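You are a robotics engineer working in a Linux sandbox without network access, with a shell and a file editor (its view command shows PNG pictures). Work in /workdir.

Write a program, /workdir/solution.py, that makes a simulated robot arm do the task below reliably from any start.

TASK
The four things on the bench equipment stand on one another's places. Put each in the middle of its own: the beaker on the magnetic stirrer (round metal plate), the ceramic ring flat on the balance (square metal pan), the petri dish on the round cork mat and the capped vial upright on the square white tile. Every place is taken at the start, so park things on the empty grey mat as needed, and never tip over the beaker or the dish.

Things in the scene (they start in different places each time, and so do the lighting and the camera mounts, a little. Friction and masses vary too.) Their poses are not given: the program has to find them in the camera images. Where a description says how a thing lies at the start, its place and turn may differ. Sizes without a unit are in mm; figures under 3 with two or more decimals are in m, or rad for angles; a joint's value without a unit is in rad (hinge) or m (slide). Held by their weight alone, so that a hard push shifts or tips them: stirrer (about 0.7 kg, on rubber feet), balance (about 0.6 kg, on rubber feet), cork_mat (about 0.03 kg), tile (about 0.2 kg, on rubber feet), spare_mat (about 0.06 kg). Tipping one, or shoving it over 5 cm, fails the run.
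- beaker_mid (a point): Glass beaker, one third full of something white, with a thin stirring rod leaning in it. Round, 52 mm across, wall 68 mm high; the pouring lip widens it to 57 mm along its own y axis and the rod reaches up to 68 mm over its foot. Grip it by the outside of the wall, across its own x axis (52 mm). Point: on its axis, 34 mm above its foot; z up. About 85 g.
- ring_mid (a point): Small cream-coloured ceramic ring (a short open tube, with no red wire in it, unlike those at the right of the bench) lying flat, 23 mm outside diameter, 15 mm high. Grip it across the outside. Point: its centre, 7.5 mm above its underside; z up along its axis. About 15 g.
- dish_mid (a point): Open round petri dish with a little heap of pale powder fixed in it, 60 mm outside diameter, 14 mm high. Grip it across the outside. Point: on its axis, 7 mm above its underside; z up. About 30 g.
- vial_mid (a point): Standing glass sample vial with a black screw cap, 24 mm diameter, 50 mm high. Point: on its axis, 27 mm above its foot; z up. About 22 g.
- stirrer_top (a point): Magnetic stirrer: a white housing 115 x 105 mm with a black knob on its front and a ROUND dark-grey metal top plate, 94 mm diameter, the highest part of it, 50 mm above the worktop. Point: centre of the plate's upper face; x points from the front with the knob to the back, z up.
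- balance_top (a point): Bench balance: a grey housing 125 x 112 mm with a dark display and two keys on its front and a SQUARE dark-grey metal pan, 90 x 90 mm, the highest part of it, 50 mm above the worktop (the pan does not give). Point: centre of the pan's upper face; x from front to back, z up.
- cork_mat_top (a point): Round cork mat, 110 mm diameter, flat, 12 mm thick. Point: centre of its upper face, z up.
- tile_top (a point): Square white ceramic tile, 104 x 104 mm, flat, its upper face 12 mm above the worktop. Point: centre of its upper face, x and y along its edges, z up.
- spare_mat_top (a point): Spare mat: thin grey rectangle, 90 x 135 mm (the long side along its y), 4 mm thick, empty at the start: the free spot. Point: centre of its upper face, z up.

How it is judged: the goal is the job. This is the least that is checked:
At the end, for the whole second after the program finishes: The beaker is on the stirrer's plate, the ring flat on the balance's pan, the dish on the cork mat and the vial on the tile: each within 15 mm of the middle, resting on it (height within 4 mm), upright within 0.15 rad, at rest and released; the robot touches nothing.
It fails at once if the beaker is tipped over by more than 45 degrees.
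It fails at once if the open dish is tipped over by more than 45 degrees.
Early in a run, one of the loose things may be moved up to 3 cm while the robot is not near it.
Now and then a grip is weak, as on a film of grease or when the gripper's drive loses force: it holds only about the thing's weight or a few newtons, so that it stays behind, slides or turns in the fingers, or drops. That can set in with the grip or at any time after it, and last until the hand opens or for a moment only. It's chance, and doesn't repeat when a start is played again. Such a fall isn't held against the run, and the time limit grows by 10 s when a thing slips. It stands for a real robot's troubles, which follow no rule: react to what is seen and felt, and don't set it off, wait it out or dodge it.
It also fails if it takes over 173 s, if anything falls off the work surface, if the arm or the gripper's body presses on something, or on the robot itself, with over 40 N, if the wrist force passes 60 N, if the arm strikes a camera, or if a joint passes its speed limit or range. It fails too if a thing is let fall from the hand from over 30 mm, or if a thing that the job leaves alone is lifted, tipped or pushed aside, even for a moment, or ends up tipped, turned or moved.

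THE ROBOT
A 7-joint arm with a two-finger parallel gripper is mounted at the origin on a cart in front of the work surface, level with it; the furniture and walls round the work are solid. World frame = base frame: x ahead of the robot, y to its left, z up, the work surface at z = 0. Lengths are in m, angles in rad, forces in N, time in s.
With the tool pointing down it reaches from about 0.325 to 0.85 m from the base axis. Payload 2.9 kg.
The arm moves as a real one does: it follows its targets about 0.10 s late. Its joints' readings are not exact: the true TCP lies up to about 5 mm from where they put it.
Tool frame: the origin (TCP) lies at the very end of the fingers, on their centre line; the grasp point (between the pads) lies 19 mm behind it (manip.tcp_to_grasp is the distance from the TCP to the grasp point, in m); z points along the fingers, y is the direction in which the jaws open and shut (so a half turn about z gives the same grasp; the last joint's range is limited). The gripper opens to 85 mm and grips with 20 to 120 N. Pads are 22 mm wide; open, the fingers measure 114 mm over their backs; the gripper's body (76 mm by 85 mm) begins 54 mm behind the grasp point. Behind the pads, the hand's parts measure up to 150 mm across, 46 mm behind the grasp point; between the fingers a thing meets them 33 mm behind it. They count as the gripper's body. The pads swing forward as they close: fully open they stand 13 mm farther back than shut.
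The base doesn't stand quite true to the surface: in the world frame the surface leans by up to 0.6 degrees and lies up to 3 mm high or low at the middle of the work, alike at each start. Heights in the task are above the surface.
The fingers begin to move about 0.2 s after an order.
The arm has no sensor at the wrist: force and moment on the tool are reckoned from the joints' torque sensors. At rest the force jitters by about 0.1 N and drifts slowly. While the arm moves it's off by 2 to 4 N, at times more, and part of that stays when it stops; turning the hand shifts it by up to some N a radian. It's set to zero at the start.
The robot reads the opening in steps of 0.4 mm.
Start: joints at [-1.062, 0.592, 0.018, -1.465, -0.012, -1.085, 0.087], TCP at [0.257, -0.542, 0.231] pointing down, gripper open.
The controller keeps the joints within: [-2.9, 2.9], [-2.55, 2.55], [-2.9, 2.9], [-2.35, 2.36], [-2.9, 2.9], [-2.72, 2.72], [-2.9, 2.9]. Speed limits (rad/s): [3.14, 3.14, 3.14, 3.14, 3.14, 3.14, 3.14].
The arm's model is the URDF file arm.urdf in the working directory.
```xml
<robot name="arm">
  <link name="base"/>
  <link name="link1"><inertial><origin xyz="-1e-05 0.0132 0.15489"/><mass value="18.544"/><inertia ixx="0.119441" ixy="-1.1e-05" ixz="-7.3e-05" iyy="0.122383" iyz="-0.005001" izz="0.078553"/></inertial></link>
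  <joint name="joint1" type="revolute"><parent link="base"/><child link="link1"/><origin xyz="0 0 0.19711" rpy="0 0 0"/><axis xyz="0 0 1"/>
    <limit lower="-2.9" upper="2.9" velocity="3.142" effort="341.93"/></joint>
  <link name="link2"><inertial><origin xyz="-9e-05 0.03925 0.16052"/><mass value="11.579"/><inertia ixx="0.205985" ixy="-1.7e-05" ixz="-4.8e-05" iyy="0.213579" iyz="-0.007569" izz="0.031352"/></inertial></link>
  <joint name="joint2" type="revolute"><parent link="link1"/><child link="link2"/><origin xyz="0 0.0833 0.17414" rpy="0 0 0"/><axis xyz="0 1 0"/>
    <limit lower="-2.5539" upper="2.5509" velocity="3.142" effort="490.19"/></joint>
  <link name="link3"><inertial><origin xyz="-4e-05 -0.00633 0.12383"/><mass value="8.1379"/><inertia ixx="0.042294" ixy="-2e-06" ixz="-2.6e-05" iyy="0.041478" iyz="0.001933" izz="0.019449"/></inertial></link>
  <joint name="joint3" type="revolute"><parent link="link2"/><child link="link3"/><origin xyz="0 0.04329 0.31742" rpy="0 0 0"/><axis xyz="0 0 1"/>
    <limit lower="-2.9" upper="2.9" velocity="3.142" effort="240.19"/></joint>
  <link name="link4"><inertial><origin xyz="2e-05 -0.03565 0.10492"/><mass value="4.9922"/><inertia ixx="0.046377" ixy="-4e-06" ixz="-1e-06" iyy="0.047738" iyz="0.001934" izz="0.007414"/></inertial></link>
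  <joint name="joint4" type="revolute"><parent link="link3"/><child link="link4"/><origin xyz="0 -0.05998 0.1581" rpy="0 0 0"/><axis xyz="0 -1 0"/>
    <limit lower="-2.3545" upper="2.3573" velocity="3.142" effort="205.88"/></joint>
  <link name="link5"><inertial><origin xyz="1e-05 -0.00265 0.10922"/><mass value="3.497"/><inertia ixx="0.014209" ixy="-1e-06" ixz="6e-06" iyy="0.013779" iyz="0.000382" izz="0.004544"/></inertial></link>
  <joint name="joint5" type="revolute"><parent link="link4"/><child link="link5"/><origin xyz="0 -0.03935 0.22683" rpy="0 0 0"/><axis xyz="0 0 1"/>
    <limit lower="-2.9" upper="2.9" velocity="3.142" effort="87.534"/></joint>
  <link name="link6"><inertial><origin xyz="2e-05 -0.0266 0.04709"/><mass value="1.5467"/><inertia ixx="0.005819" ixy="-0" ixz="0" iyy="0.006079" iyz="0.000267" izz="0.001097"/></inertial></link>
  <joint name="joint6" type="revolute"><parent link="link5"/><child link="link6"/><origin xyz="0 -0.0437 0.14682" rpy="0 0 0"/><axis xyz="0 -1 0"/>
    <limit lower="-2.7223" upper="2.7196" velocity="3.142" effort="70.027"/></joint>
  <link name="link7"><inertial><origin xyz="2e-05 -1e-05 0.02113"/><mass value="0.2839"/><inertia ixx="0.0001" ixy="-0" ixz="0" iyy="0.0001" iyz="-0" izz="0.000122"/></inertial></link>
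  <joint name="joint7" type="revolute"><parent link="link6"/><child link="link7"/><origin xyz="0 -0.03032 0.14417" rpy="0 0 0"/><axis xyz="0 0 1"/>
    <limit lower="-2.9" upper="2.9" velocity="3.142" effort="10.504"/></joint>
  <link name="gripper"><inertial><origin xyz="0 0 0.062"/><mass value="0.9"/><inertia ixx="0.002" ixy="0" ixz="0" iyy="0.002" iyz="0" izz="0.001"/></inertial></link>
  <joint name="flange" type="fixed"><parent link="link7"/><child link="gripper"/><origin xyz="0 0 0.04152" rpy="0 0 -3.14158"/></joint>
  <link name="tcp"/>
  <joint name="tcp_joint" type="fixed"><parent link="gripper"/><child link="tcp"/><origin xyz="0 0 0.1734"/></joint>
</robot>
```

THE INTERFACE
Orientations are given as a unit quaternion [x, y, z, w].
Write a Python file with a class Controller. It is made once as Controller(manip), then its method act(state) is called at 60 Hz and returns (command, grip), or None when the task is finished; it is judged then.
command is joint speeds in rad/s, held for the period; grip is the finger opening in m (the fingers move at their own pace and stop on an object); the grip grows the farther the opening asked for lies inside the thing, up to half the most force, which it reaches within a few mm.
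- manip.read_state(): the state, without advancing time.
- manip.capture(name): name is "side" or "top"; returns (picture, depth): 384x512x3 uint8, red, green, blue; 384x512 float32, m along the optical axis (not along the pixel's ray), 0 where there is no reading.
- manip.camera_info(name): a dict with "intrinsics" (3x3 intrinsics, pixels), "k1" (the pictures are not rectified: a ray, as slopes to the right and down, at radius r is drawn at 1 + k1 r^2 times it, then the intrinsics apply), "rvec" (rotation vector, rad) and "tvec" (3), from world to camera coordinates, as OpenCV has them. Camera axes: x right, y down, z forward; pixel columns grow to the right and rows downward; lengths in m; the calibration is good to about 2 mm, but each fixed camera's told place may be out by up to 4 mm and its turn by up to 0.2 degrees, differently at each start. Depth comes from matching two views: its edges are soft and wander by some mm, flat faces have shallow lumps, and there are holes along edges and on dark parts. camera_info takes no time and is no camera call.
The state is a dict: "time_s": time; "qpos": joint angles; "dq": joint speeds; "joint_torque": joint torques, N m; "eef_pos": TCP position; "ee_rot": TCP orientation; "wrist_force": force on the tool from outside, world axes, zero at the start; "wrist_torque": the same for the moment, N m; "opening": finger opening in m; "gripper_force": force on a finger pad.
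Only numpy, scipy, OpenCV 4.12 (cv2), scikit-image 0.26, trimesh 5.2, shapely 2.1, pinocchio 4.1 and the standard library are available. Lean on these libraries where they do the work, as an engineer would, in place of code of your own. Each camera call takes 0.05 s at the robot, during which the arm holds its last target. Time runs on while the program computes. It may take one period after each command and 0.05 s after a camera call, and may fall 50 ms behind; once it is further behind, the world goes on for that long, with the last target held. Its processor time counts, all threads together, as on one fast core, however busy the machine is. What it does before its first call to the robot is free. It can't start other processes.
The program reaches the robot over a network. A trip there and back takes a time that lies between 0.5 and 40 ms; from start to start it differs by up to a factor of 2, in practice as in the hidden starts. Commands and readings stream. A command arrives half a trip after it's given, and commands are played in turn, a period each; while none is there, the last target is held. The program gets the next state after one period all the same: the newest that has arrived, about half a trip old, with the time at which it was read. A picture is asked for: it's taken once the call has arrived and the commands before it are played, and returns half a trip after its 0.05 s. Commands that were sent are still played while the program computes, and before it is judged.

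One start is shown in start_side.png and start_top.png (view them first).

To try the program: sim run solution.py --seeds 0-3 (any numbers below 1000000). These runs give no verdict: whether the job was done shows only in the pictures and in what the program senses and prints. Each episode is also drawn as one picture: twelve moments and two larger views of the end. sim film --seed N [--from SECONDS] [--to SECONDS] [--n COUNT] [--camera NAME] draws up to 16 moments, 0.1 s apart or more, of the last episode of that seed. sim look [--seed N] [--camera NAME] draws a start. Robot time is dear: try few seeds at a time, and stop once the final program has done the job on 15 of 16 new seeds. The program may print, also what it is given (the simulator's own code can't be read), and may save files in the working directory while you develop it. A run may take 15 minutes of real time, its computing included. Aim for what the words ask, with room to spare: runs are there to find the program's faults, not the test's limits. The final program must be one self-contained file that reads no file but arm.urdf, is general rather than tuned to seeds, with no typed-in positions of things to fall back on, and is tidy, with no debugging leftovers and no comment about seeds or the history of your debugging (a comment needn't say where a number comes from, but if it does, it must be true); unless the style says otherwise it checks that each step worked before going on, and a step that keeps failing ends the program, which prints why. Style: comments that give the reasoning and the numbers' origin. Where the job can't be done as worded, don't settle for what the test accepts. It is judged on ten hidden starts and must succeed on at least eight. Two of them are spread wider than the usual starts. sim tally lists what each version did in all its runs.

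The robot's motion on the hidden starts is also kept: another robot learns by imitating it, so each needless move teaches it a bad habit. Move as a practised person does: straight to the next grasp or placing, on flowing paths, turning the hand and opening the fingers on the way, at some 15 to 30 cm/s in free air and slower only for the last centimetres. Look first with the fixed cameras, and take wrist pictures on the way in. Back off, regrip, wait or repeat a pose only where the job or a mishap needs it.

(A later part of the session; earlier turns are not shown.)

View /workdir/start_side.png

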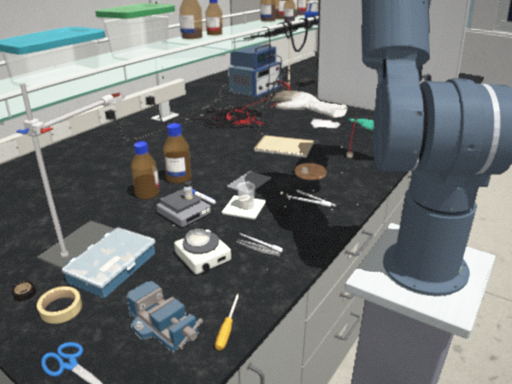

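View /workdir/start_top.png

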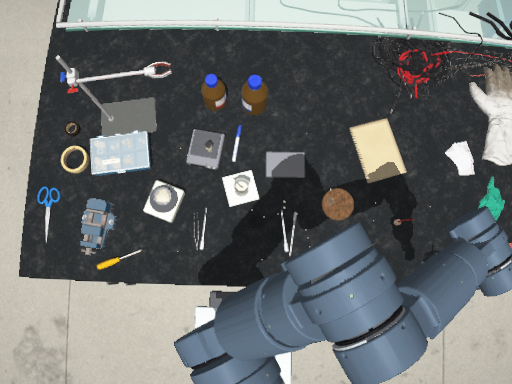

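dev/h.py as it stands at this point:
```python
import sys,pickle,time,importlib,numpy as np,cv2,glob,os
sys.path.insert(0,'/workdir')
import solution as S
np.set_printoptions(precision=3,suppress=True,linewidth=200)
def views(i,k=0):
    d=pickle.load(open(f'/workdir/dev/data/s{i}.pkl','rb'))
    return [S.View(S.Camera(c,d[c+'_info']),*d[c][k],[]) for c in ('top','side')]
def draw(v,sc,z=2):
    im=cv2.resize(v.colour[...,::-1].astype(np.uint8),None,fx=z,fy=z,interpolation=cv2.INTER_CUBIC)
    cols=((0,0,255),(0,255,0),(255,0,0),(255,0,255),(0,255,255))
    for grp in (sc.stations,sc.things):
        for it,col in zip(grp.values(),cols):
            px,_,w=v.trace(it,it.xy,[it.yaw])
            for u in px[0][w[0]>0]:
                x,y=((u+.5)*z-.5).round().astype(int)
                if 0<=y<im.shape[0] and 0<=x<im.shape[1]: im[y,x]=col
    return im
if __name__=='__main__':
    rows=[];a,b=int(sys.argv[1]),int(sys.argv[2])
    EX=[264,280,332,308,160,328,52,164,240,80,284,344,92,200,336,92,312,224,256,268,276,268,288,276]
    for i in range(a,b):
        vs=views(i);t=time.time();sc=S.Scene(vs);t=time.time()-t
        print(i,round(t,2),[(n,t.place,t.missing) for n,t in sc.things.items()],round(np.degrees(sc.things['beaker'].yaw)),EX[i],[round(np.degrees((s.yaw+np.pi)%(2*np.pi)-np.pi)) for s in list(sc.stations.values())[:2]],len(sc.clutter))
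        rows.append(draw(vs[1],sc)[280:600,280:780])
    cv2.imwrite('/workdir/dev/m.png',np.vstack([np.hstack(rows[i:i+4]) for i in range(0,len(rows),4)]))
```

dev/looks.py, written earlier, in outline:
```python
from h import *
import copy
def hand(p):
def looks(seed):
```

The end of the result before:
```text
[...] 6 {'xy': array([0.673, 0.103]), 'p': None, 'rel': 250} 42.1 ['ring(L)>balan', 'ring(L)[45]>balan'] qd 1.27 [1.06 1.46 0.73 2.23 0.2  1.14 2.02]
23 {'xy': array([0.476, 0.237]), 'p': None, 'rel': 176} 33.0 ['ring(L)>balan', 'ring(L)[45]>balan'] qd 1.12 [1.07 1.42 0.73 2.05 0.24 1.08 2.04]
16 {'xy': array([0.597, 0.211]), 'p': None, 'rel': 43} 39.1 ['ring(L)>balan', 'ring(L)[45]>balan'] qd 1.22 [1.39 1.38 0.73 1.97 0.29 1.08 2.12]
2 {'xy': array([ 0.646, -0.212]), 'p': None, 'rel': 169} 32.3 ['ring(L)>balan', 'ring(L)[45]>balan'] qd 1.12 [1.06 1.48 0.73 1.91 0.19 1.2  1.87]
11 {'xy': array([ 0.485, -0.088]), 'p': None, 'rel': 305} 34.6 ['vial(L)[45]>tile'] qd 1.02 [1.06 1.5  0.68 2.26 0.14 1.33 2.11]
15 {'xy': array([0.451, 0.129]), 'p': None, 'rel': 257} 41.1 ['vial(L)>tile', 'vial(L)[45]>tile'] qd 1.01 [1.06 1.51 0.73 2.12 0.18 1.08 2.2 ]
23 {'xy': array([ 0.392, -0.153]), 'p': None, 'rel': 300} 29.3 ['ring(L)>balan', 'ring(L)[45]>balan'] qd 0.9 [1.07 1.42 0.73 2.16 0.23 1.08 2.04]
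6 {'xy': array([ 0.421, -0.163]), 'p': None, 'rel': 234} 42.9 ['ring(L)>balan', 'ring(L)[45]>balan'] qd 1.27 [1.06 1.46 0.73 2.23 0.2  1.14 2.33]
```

```bash
cd /workdir/dev && cat > se.py <<'E'
from h import *
from looks import hand,crop
rows=[]
for seed in (10,11,13,14,15):
    d=pickle.load(open(f'keep/pile{seed}.pkl','rb'));cams={c:S.Camera(c,d['info'][c]) for c in ('top','side')};P=d['pics']
    mk=lambda ps:[S.View(cams[p['cam']],p['rgb'],p['depth'],hand(p)) for p in ps]
    sc=S.Scene(mk(P[:2]));r=[]
    for t in sc.things.values(): t.missing=True
    for n in ('dish','beaker','ring','vial'):
        t=sc.things[n];vs=mk(P[-2:]);t.xy=(t.xy+sc.stations['spare mat'].xy)/2;t0=time.time();ok=sc.search(t,vs)
        print(seed,n,ok,t.xy,t.place,t.lying,round(np.degrees(t.yaw)%360),round(time.time()-t0,2),round(S.fit(vs,t,0).score,2), S.cap_evidence(vs[0],t) if n=='vial' and t.lying else '')
    for v in mk(P[-2:]):
        z=6;im=draw(v,sc,z);x,y=(v.camera.project(np.r_[sc.stations['spare mat'].xy,.01])*z).astype(int);r.append(im[y-190:y+190,x-190:x+190])
    rows.append(np.vstack(r))
cv2.imwrite('m.png',np.hstack(rows))
E
python3 se.py
```

View /workdir/dev/m.png

```text
10 dish False [0.63 0.  ] balance False 0 0.09 0.0 
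10 beaker False [ 0.524 -0.235] tile False 288 0.1 -0.0 
10 ring True [ 0.488 -0.187] None True 104 0.21 0.68 
10 vial True [ 0.613 -0.203] spare mat False 0 0.29 0.76 
11 dish True [0.441 0.328] spare mat False 0 0.1 1.16 
11 beaker True [0.689 0.019] tile False 348 0.1 0.77 
11 ring True [0.344 0.369] None True 173 0.29 1.12 
11 vial False [0.556 0.065] stirrer False 0 0.59 0.0 
13 dish True [0.484 0.289] spare mat False 0 0.1 0.61 
13 beaker True [ 0.565 -0.007] tile False 208 0.1 0.96 
13 ring True [0.366 0.3  ] None False 0 0.23 1.65 
13 vial False [0.591 0.086] balance False 0 0.3 -0.0 
14 dish True [ 0.735 -0.225] None False 0 0.1 0.65 
14 beaker False [ 0.616 -0.046] tile False 336 0.12 -0.0 
14 ring True [ 0.723 -0.284] None True 125 0.25 1.36 
14 vial False [ 0.539 -0.214] balance False 0 0.36 0.0 
15 dish True [0.432 0.04 ] cork mat False 0 0.1 1.22 
15 beaker False [ 0.55  -0.092] cork mat False 92 0.11 -0.0 
15 ring True [ 0.64  -0.211] spare mat True 139 0.28 1.19 
15 vial False [ 0.57  -0.277] balance False 0 0.39 -0.0
```

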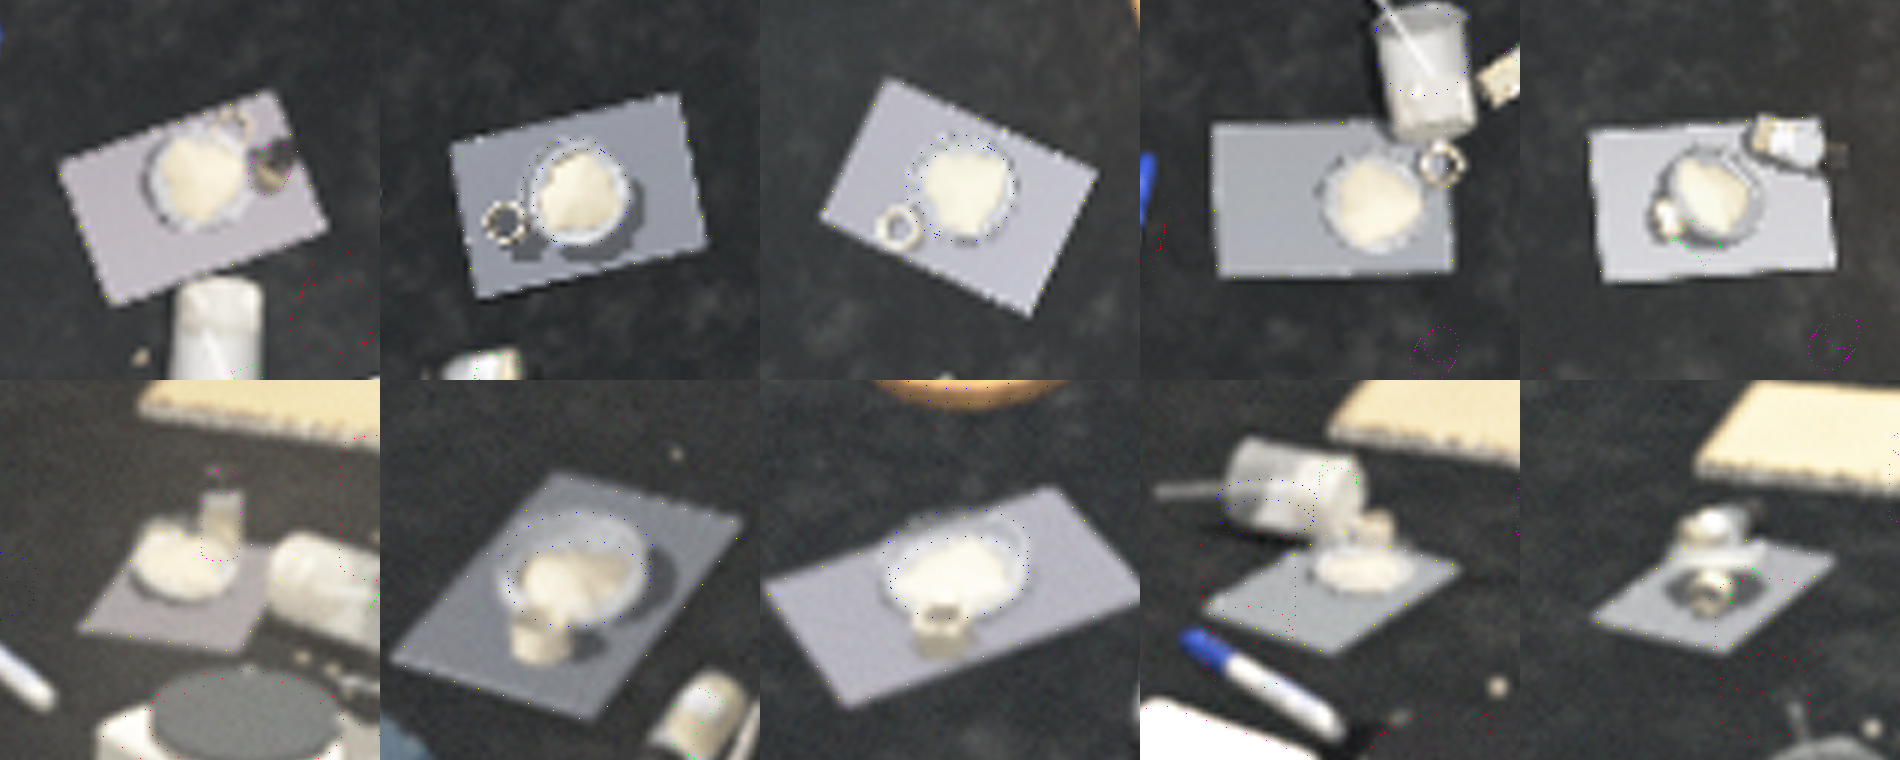

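```bash
cd /workdir/dev && cat > se0.py <<'E'
from h import *
from looks import hand,crop
rows=[]
for seed in (10,11,13,14,15):
    d=pickle.load(open(f'keep/pile{seed}.pkl','rb'));cams={c:S.Camera(c,d['info'][c]) for c in ('top','side')};P=d['pics']
    mk=lambda ps:[S.View(cams[p['cam']],p['rgb'],p['depth'],hand(p)) for p in ps]
    sc=S.Scene(mk(P[:2]));v=mk(P[-2:])[0];c=sc.stations['spare mat'].xy.round(2);print(seed,c)
    g=np.dstack(np.meshgrid(np.arange(-.15,.15,.0005),np.arange(-.15,.15,.0005)))+c
    im=S.sample(v.colour,v.camera.project(S.at_height(g,.012)))[...,::-1].astype(np.uint8).copy()
    for k in range(0,600,100):
        cv2.putText(im,f'{c[0]-.15+k*.0005:.2f}',(k,10),0,.4,(0,255,0));cv2.putText(im,f'{c[1]-.15+k*.0005:.2f}',(0,k),0,.4,(0,255,255));im[k,::6]=im[::6,k]=(0,255,0)
    rows.append(im)
rows.append(rows[0]*0)
cv2.imwrite('m.png',np.vstack([np.hstack(rows[:3]),np.hstack(rows[3:])]))
E
python3 se0.py
```

View /workdir/dev/m.png

```text
10 [ 0.6  -0.16]
11 [0.44 0.33]
13 [0.48 0.29]
14 [ 0.65 -0.17]
15 [ 0.67 -0.22]
```

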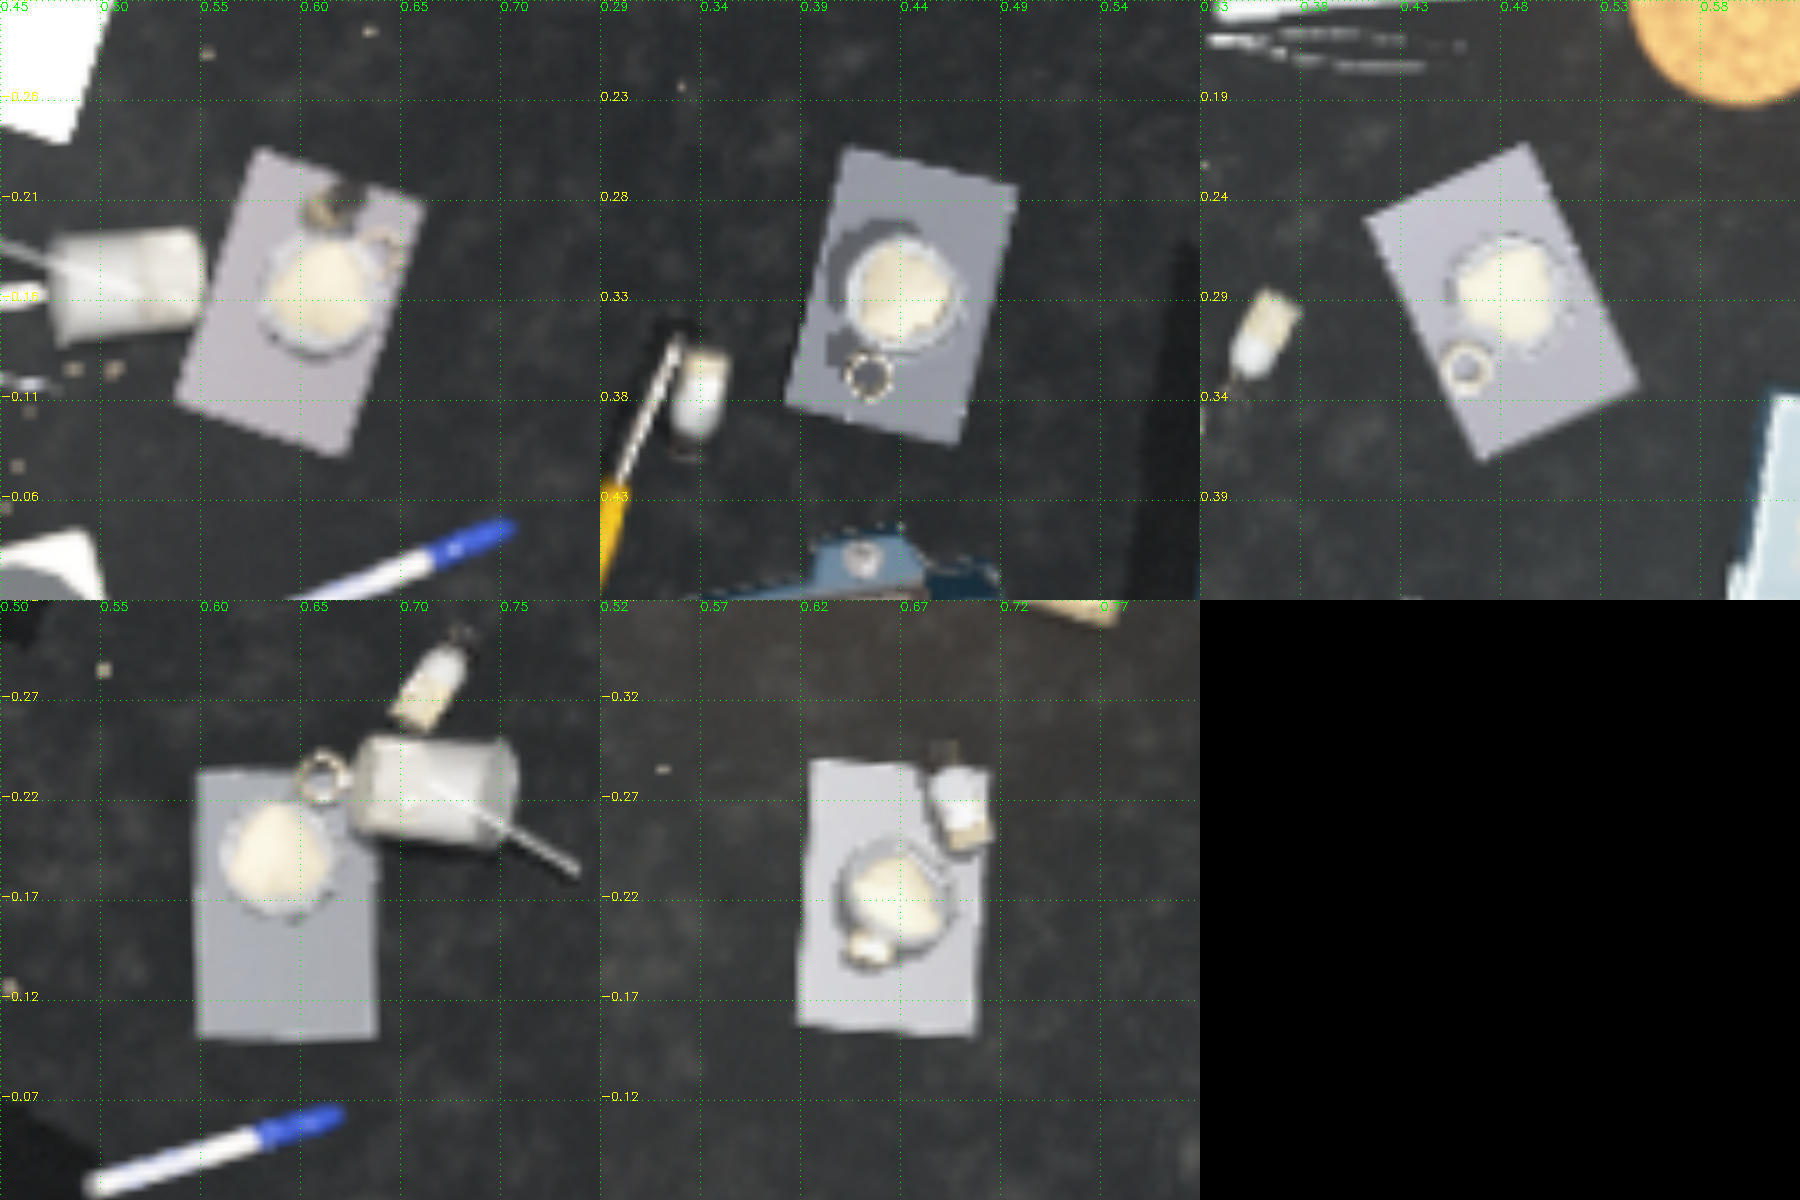

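```bash
cd /workdir/dev && cat > se.py <<'E'
from h import *
from looks import hand,crop
import copy
GT={10:dict(dish=(.609,-.163,0),vial=(.612,-.204,0),ring=(.637,-.184,0)),11:dict(dish=(.441,.328,0),ring=(.424,.367,0),vial=(.340,.377,100)),
13:dict(dish=(.484,.289,0),ring=(.463,.324,0),vial=(.362,.307,119)),14:dict(dish=(.638,-.19,0),ring=(.661,-.231,0),vial=(.715,-.276,304)),15:dict(dish=(.668,-.221,0),ring=(.654,-.196,1),vial=(.70,-.267,255))}
for seed,gt in GT.items():
    d=pickle.load(open(f'keep/pile{seed}.pkl','rb'));cams={c:S.Camera(c,d['info'][c]) for c in ('top','side')};P=d['pics']
    mk=lambda ps:[S.View(cams[p['cam']],p['rgb'],p['depth'],hand(p)) for p in ps]
    sc0=S.Scene(mk(P[:2]))
    for n,(x,y,a) in gt.items():
        t=sc0.things[n];t.xy=np.array([x,y]);t.foot=sc0.ground(t.xy)[0];t.lying=a>0;t.yaw=np.radians(a)
    if seed in(10,14):
        b=sc0.things['beaker'];b.xy=np.array((.5,-.165) if seed==10 else (.715,-.22));b.foot=0
    for n in gt:
        sc=copy.deepcopy(sc0);t=sc.things[n];vs=mk(P[-2:]);g=copy.copy(t);t.xy=t.xy+(.02,.03);t0=time.time();ok=sc.search(t,vs)
        print(seed,n,ok,(t.xy-g.xy)*1e3,t.place,t.lying,round(np.degrees(t.yaw)%360),gt[n][2],round(time.time()-t0,2),'sc',round(S.fit(vs,t,0).score,2),
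          'at gt',[(l,[round(S.fit([v],S.replace(g,lying=l),.004,l).score,2) for v in vs],[round(S.fit([v],S.replace(g,lying=l),.004,l).score,2) for v in mk(P[-2:])]) for l in {False,n!='dish'}], S.cap_evidence(vs[0],t) if n=='vial' and t.lying else '')
E
python3 se.py
```

```text
10 dish False [20. 30.] balance False 0 0 0.13 sc -0.01 at gt [(False, [0.28, 0.17], [1.27, 1.01])] 
10 vial False [20. 30.] stirrer False 0 0 0.39 sc 0.0 at gt [(False, [0.38, 0.33], [1.5, 0.73]), (True, [0.05, 0.33], [0.87, 1.14])] 
10 ring False [20. 30.] cork mat False 0 0 0.3 sc 0.0 at gt [(False, [0.0, 0.0], [0.79, 0.64]), (True, [0.0, 0.0], [1.17, 1.42])] 
11 dish True [ 0.  -1.6] spare mat False 0 0 0.11 sc 0.85 at gt [(False, [1.12, 0.72], [1.61, 1.21])] 
11 ring False [20. 30.] cork mat False 0 0 0.29 sc 0.0 at gt [(False, [0.6, 0.61], [1.5, 1.53]), (True, [0.64, 0.27], [1.35, 1.17])] 
11 vial True [ 3.6 -0.2] None True 102 100 0.32 sc 1.36 at gt [(False, [0.39, 0.32], [0.88, 0.73]), (True, [1.54, 1.24], [2.06, 1.72])] 0.6915417
13 dish False [20. 30.] stirrer False 0 0 0.12 sc -0.0 at gt [(False, [0.56, 0.38], [0.82, 1.27])] 
13 ring False [20. 30.] cork mat False 0 0 0.25 sc 0.0 at gt [(False, [0.12, 0.05], [1.3, 1.34]), (True, [0.13, 0.01], [1.06, 0.97])] 
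13 vial True [0.6 0.1] None True 117 119 0.26 sc 1.98 at gt [(False, [0.46, 0.38], [0.47, 0.39]), (True, [2.26, 1.77], [2.26, 1.77])] 0.092166066
14 dish False [20. 30.] stirrer False 0 0 0.11 sc -0.01 at gt [(False, [0.91, 0.27], [1.29, 1.13])] 
14 ring False [20. 30.] cork mat False 0 0 0.27 sc 0.0 at gt [(False, [0.31, 0.0], [1.47, 1.11]), (True, [0.37, 0.0], [1.28, 1.32])] 
14 vial True [ 0.4 -0.4] None True 307 304 0.29 sc 0.96 at gt [(False, [0.68, 0.0], [0.73, 0.3]), (True, [1.69, 0.32], [2.25, 0.83])] 0.74312854
15 dish False [20. 30.] stirrer False 0 0 0.1 sc -0.0 at gt [(False, [0.48, 0.03], [0.97, 0.78])] 
15 ring False [20. 30.] tile True 1 1 0.3 sc 0.0 at gt [(False, [0.13, 0.13], [1.3, 0.96]), (True, [0.05, 0.0], [1.04, 0.81])] 
15 vial False [20. 30.] balance True 255 255 0.43 sc -0.0 at gt [(False, [0.03, 0.0], [0.19, 0.03]), (True, [0.17, 0.7], [1.71, 1.75])] -1.5874069
```

View /workdir/start_top.png

View /workdir/start_side.png

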